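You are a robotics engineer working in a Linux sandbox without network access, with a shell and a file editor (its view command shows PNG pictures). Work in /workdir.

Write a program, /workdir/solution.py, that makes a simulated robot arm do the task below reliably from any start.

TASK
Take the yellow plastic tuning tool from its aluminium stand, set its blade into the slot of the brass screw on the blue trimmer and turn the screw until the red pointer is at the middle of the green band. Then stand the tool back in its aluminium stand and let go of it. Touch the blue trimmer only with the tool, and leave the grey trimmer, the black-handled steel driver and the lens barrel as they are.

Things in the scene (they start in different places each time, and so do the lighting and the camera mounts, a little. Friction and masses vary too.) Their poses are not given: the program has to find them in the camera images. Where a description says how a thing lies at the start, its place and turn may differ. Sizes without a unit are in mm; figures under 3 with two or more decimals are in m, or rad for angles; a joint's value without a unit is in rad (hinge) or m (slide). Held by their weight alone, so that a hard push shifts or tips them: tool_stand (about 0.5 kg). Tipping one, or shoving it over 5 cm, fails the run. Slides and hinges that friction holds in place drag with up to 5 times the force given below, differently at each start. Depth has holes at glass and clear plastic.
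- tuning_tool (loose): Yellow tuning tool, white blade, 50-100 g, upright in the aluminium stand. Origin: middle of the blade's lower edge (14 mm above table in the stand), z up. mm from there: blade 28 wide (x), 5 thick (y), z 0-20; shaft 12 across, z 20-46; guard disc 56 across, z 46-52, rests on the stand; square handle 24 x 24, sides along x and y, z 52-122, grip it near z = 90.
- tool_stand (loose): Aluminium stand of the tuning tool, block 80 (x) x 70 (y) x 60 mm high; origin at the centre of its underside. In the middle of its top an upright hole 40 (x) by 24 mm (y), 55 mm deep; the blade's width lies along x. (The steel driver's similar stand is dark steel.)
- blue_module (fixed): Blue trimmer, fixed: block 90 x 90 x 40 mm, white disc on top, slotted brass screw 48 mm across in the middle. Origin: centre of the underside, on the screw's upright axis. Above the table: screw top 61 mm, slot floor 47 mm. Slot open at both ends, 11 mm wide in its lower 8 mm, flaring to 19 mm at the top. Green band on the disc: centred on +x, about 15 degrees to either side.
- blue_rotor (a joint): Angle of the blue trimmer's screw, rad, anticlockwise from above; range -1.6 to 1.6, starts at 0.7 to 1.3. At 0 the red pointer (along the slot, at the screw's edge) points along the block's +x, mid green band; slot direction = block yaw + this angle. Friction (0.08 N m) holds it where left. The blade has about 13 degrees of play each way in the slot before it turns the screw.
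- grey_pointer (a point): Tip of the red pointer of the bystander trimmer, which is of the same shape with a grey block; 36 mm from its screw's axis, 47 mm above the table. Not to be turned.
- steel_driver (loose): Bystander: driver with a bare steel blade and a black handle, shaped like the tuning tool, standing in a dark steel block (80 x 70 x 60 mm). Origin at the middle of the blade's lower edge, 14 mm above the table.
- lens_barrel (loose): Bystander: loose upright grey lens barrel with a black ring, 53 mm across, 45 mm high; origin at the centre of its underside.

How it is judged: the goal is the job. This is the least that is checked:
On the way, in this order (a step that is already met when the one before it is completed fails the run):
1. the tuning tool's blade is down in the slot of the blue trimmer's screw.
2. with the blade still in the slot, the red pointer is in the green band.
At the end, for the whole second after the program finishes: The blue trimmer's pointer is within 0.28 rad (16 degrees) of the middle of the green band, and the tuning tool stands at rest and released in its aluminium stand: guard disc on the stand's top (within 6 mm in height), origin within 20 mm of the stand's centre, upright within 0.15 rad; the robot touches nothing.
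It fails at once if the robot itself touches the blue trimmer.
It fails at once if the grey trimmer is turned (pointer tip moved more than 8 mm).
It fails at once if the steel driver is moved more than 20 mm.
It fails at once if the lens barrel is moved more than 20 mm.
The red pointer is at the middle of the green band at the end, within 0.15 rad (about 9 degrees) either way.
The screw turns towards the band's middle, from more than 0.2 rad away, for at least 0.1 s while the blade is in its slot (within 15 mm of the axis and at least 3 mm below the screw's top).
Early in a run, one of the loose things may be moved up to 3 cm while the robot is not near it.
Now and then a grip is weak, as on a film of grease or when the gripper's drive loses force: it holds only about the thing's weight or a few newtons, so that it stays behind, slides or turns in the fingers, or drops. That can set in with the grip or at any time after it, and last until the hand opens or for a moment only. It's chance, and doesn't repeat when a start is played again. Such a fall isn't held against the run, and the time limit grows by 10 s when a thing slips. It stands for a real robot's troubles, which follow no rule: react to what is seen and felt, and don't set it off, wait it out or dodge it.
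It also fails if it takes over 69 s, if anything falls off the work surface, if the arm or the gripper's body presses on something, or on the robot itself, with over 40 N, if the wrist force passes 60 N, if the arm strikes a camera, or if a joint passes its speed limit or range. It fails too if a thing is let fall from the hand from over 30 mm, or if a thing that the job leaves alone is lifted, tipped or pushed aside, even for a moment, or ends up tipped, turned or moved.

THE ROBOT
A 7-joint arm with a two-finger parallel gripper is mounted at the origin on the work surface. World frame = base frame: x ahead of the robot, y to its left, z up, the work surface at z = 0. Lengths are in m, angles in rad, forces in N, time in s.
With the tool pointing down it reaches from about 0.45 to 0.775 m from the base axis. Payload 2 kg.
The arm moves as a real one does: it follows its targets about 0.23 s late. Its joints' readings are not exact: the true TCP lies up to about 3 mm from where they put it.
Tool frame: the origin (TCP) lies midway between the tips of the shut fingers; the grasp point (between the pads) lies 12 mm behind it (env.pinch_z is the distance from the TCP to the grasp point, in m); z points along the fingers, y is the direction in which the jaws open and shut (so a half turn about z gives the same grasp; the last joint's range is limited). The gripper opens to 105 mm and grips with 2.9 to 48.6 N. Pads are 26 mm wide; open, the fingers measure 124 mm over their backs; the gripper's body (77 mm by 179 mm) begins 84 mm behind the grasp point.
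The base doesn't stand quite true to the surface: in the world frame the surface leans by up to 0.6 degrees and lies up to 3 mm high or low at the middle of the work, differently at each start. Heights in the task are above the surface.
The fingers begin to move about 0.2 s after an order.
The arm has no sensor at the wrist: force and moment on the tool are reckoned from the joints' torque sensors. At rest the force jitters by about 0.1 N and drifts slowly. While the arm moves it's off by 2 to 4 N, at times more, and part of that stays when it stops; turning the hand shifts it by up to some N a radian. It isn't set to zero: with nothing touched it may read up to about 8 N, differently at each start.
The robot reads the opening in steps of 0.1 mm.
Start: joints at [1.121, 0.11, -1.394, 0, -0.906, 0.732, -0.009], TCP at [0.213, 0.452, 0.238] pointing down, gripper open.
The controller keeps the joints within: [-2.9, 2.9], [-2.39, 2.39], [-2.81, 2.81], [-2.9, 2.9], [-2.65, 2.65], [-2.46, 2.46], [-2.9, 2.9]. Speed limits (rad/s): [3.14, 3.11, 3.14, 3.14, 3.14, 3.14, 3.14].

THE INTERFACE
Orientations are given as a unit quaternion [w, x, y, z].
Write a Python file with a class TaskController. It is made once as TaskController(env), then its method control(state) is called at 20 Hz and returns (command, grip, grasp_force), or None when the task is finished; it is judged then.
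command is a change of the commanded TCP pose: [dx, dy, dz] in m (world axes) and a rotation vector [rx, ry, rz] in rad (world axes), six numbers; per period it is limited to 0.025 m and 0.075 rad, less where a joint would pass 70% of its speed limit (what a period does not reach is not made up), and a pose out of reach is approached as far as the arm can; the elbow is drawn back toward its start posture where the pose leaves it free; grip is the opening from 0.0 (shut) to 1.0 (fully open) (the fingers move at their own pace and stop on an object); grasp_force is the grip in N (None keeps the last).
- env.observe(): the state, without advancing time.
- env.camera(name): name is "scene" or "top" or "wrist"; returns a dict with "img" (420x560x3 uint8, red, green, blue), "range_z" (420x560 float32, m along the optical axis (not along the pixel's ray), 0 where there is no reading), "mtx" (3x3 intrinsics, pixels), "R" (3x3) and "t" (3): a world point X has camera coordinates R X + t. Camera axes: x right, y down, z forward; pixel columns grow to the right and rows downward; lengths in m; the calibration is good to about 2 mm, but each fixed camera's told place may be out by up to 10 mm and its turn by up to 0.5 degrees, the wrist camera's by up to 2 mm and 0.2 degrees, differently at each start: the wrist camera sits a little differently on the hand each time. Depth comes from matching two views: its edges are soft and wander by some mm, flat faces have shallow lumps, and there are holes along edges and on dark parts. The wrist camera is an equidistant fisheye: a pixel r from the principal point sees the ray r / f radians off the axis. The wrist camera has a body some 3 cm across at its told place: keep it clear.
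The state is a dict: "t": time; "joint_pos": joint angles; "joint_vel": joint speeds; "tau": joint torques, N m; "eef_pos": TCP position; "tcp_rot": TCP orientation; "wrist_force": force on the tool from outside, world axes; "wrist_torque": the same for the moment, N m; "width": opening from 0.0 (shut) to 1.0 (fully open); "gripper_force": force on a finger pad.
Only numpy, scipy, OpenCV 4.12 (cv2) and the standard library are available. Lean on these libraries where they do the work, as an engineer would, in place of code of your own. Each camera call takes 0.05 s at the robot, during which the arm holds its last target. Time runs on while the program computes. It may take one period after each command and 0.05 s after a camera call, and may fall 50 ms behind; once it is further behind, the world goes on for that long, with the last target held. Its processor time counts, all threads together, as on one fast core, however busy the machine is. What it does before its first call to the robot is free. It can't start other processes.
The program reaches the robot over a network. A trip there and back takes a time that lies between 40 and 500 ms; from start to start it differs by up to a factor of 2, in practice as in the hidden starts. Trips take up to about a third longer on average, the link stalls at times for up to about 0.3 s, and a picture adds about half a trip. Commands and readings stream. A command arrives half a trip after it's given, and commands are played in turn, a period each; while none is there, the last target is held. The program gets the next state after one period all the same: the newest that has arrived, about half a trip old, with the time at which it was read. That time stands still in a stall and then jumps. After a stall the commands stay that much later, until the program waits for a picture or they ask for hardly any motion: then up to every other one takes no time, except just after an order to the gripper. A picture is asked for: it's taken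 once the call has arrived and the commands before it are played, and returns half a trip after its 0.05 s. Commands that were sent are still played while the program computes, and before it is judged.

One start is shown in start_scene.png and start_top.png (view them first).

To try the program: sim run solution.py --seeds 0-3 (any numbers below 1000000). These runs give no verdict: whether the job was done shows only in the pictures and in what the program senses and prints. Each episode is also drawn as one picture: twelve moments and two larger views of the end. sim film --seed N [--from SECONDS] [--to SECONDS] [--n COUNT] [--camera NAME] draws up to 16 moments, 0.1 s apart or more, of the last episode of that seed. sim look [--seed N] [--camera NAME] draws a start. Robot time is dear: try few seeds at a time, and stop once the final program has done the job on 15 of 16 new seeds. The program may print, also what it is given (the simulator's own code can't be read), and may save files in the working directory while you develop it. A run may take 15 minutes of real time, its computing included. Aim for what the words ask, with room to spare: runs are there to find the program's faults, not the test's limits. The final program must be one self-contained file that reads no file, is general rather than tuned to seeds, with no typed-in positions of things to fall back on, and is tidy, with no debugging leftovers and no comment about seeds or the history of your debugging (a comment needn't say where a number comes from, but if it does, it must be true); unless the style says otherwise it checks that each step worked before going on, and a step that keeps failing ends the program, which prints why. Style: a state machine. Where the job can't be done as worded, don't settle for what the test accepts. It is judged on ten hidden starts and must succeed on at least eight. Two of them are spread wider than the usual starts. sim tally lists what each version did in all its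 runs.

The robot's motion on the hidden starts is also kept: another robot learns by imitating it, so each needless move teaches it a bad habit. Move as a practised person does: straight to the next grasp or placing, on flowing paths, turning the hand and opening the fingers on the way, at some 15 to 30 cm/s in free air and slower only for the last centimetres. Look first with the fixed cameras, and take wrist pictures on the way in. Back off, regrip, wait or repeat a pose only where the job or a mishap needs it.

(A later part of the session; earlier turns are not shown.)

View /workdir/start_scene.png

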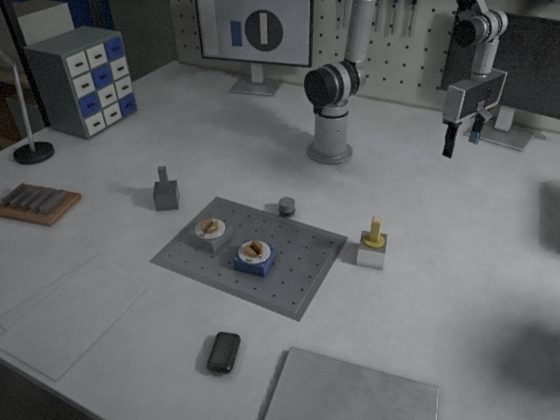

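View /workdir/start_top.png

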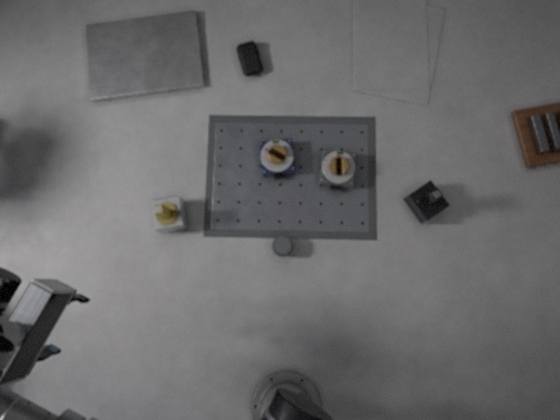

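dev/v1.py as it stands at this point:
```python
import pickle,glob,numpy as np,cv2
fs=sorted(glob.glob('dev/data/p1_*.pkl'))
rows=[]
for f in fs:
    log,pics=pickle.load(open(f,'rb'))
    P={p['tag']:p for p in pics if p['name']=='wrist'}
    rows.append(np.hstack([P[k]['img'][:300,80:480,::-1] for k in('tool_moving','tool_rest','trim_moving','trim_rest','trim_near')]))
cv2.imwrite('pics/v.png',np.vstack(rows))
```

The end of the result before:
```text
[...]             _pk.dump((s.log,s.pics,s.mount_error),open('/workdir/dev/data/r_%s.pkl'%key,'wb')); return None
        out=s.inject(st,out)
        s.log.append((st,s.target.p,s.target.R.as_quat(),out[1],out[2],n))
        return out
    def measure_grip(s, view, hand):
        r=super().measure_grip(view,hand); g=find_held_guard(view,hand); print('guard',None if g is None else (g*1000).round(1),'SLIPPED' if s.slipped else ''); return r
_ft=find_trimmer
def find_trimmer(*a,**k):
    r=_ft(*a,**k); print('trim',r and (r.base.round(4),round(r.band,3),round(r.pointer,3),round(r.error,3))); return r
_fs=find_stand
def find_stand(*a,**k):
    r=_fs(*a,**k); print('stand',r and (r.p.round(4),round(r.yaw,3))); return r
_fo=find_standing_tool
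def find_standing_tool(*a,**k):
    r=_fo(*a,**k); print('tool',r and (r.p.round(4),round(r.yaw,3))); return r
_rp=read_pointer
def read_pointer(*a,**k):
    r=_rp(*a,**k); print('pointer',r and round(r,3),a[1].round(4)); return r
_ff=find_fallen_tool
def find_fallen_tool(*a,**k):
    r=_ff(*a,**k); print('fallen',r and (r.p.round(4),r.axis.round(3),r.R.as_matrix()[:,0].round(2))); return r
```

```bash
cd /workdir && python3 dev/reg.py 215787089 216481760 215290869 2>&1 | grep -E "lift|view|approach|carry_to_trim"; for t in 5.1 5.4 5.8 6.8 7.6 8.4 9.4 9.7 11.2 11.9; do sim film --seed 113 --from $t --to $t --n 1 --camera wrist; done
```

```text
215787089    view_tool           (array([ 625.7, -264. ,    1.6]), -0.04, array([ 628.3, -264.9,   16. ]), -0.0)
215787089    lift_tool          [ 0.   0.3 30.3] 
215787089    lift_tool          [-0.8  0.2 27.6] 
215787089    carry_to_trimmer   [-1.1  0.3 27.4] (array([605.9,  30.5,   2.4]), '-0.279 0.530')
215787089    view_tool           (array([ 623.3, -264.4,    1.6]), -0.03, array([ 626.4, -263.3,   16.1]), -0.05)
216481760    view_tool           (array([465.4, 224.9,   2.5]), -0.33, array([464.4, 222.3,  17. ]), -0.39)
216481760    lift_tool          [-2.   0.  33.5] 
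216481760    lift_tool          [-1.   0.1 30.3] 
216481760    carry_to_trimmer   [-1.1  0.4 30.4] (array([601.4, 117.6,   3. ]), '-0.012 1.216')
216481760    view_tool           (array([464.1, 224.4,   2.2]), -0.32, array([463. , 224.6,  16.7]), -0.3)
215290869    approach_tool       (array([ 504.4, -320.1,   -0.3]), -0.39, array([ 504.3, -316.9,   14.4]), -0.35)
215290869    lift_tool          [ 1.8  0.2 29.8] 
215290869    lift_tool          [ 1.   0.1 29.6] 
215290869    lift_tool          [ 1.9  0.2 29.5] 
215290869    lift_tool          [ 2.6  0.1 29.5] 
215290869    lift_tool          [ 3.5  0.1 29.4] 
215290869    lift_tool          [ 4.1  0.1 29. ] 
picture: /workdir/pics/part_8_113.png
picture: /workdir/pics/part_9_113.png
picture: /workdir/pics/part_10_113.png
picture: /workdir/pics/part_11_113.png
picture: /workdir/pics/part_12_113.png
picture: /workdir/pics/part_13_113.png
picture: /workdir/pics/part_14_113.png
picture: /workdir/pics/part_15_113.png
picture: /workdir/pics/part_16_113.png
picture: /workdir/pics/part_17_113.png
```

```bash
cd /workdir && python3 - <<'EOF'
import cv2,numpy as np
ims=[]
for i,t in zip(range(8,18),[5.1,5.4,5.8,6.8,7.6,8.4,9.4,9.7,11.2,11.9]):
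    im=cv2.imread(f'pics/part_{i}_113.png'); h,w=im.shape[:2]
    if i==8: print(im.shape)
    if w>1.5*h: im=im[:,:w//2]; w//=2
    s=w/600
    c=im[int(190*s):int(260*s),int(270*s):int(350*s)]
    c=cv2.resize(c,(320,280),interpolation=cv2.INTER_CUBIC)
    ims.append(cv2.putText(c,str(t),(3,18),0,.7,(0,0,255),2))
cv2.imwrite('pics/v.png',np.vstack([np.hstack(ims[:5]),np.hstack(ims[5:])]))
EOF
```

View /workdir/pics/v.png

```text
(450, 1200, 3)
```

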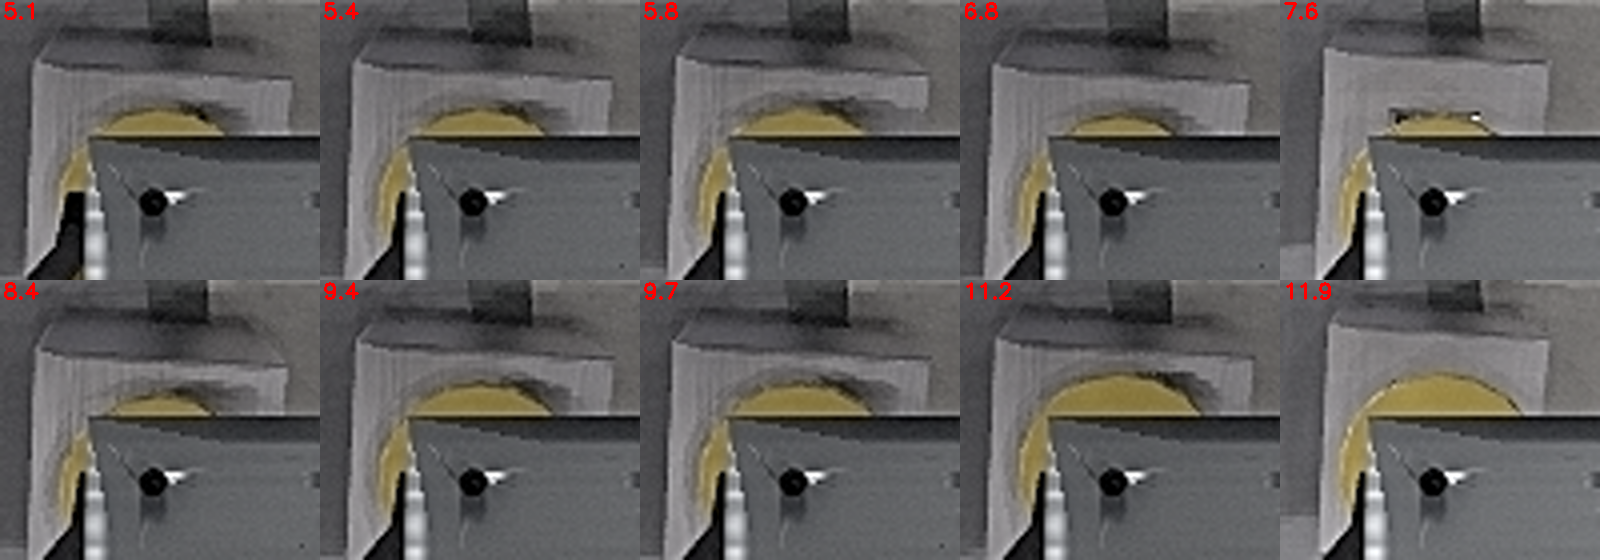

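```bash
cd /workdir && python3 - <<'EOF'
import cv2,numpy as np,glob,subprocess,re
ends=[];arcs=[]
for s in range(100,116):
    im=cv2.imread(glob.glob(f'pics/film_*_{s}.png')[0])[675:,:600]
    ends.append(cv2.putText(cv2.resize(im[0:330,40:560],None,fx=.9,fy=.9,interpolation=cv2.INTER_AREA),str(s),(3,40),0,.8,(0,0,255),2))
    t=13.5 if s==113 else 7.6
    p=re.search(r'/workdir\S+',subprocess.run(f'sim film --seed {s} --from {t} --to {t} --n 1 --camera wrist',shell=True,capture_output=True,text=True).stdout).group(0)
    c=cv2.imread(p)[190:260,270:350]
    arcs.append(cv2.putText(cv2.resize(c,(280,245),interpolation=cv2.INTER_CUBIC),str(s),(3,18),0,.7,(0,0,255),2))
g=lambda L,n:np.vstack([np.hstack(L[i:i+n]) for i in range(0,len(L),n)])
cv2.imwrite('pics/ends.png',g(ends,4));cv2.imwrite('pics/arcs.png',g(arcs,4))
EOF
```

View /workdir/pics/ends.png

View /workdir/pics/arcs.png

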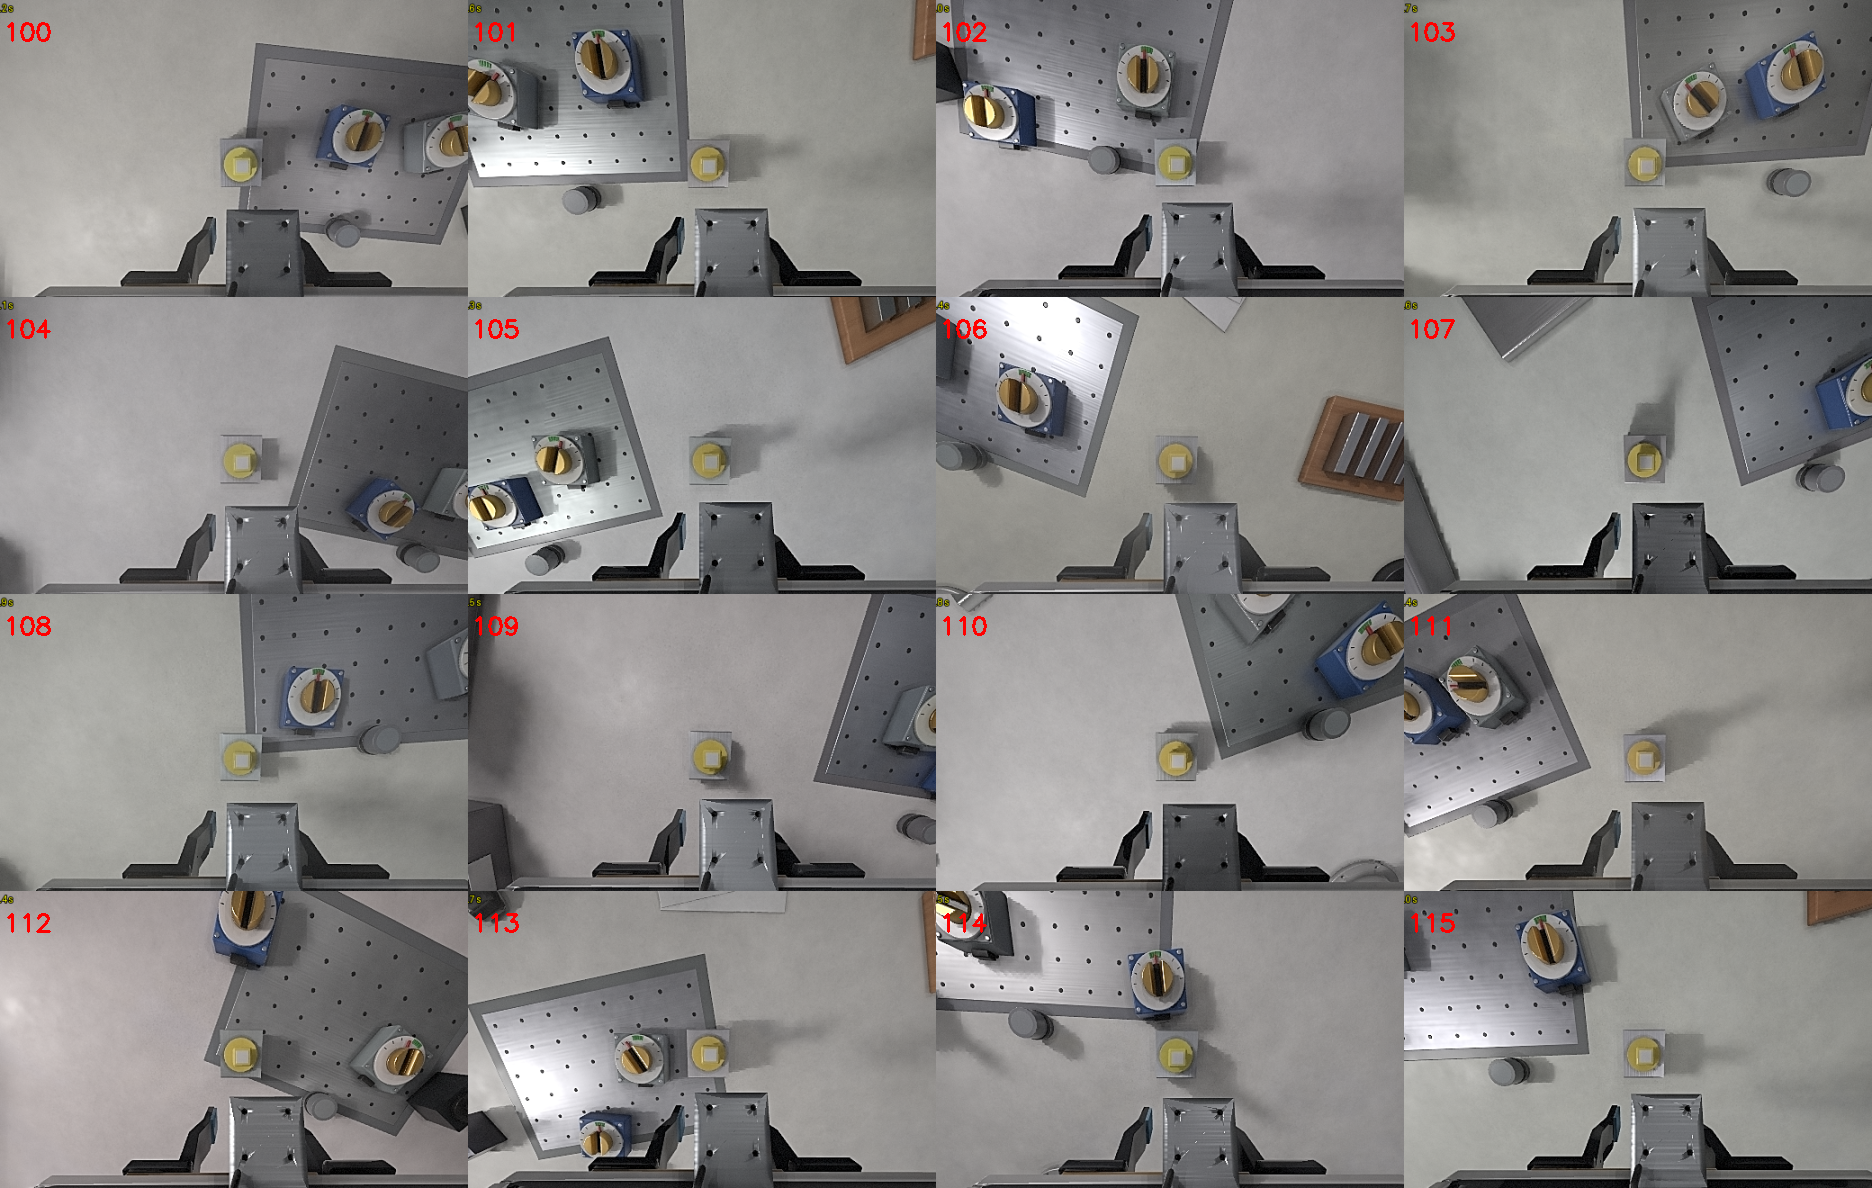

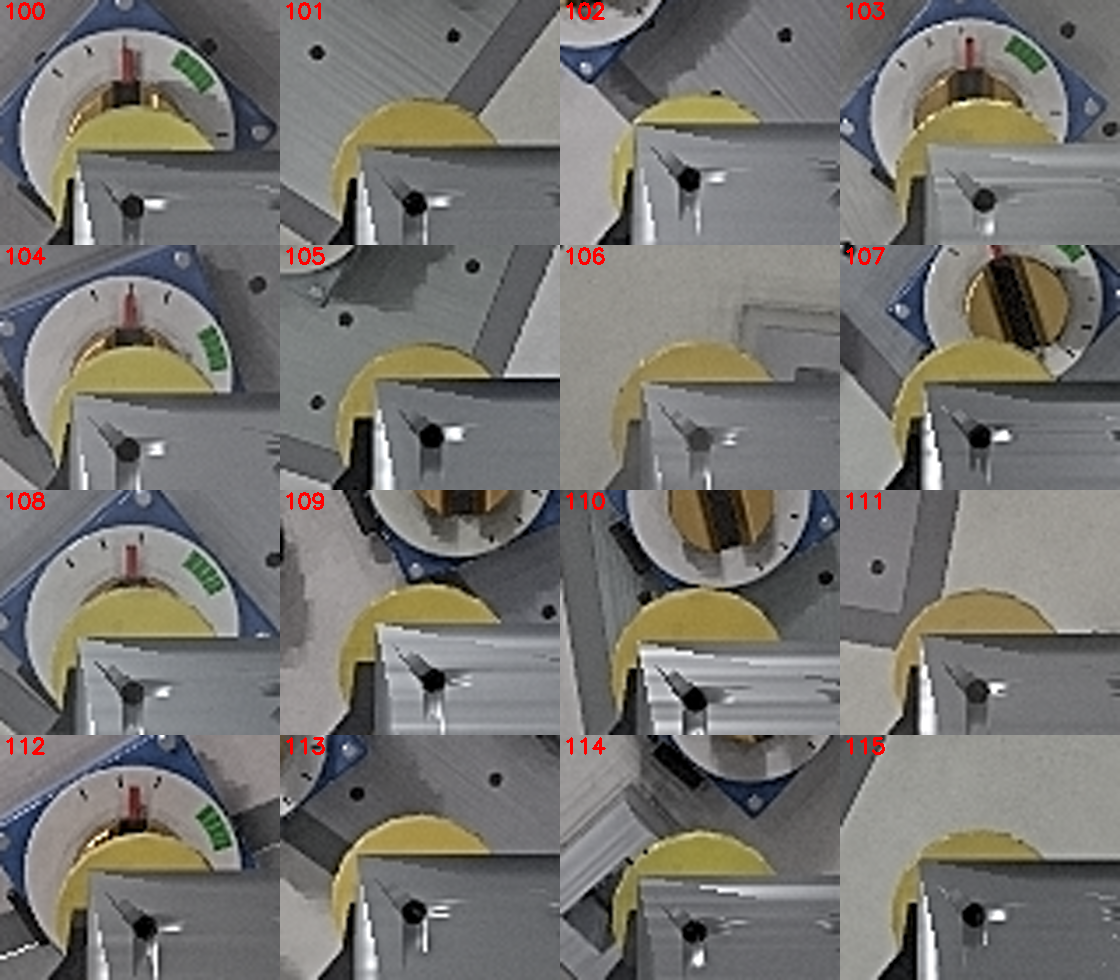

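```bash
cd /workdir && python3 - <<'EOF'
import cv2,numpy as np,subprocess,re
rows=[]
for s,T in ((107,18.62),(109,18.52),(111,19.45),(112,17.41)):
    r=[]
    for dt in (6.4,5.8,5.2):
        t=round(T-dt,1)
        p=re.search(r'/workdir\S+',subprocess.run(f'sim film --seed {s} --from {t} --to {t} --n 1 --camera wrist',shell=True,capture_output=True,text=True).stdout).group(0)
        c=cv2.imread(p)[140:280,210:410]
        r.append(cv2.putText(cv2.resize(c,None,fx=2,fy=2,interpolation=cv2.INTER_CUBIC),f'{s} {t}',(3,18),0,.7,(0,0,255),2))
    rows.append(np.hstack(r))
cv2.imwrite('pics/v.png',np.vstack(rows))
EOF
sim tally | tail -1; grep -nE "seed|debug|pickle|open\(" solution.py; wc -l solution.py
```

View /workdir/pics/v.png

```text
version 12, solution.py as it stands: 16 runs, on seeds 100-115; peak wrist force 9 N, highest fall 3 mm, largest shift of a thing to be left alone 0 mm
642:    def into_the_open(self, seat):
1124:        plan = rescue.into(seat) or rescue.into_the_open(seat)
1144 solution.py
```

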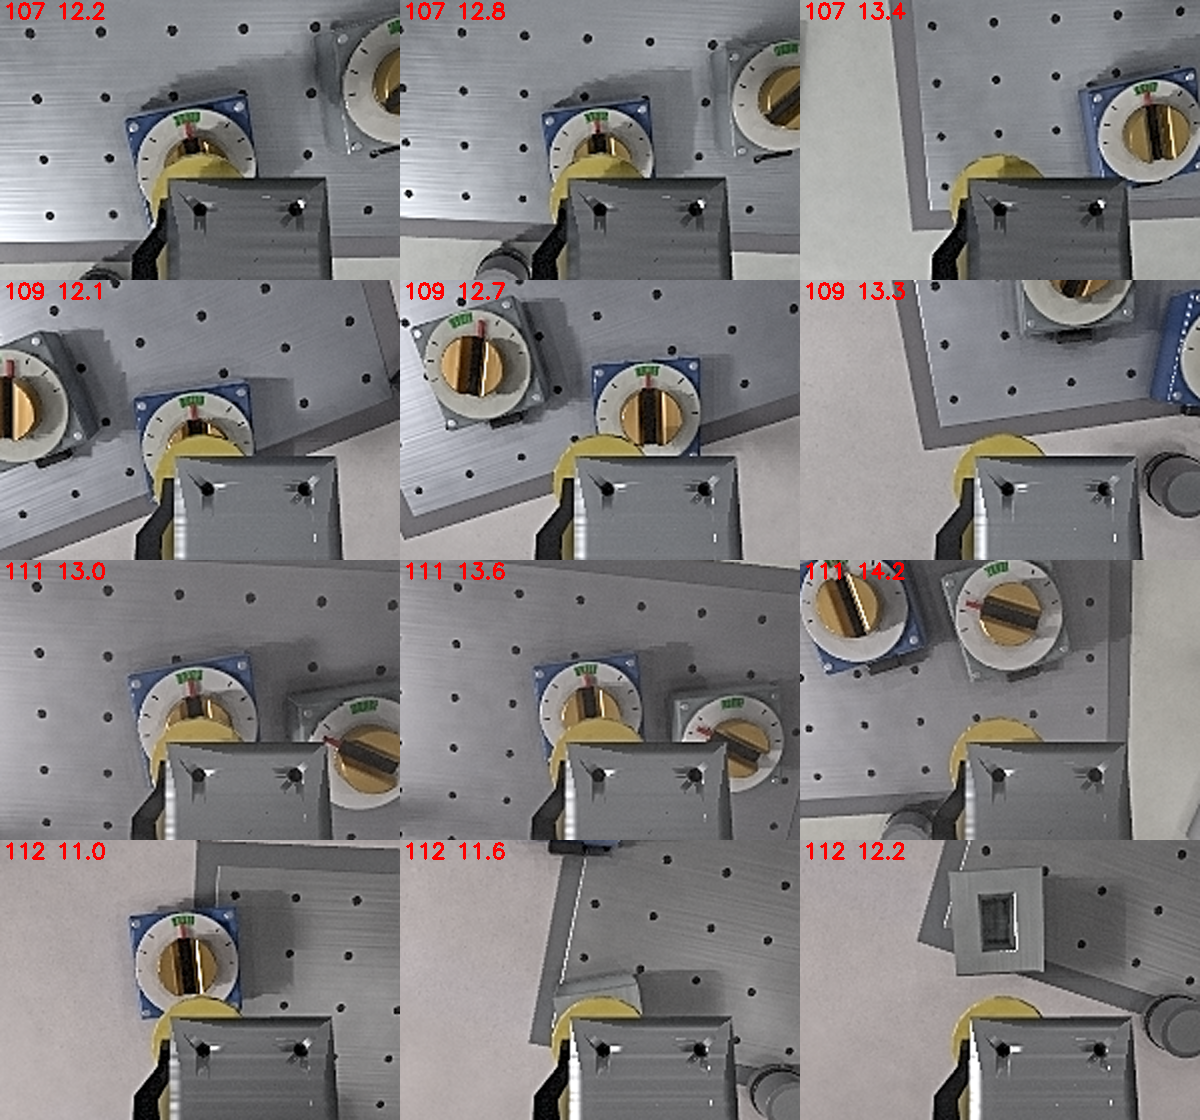

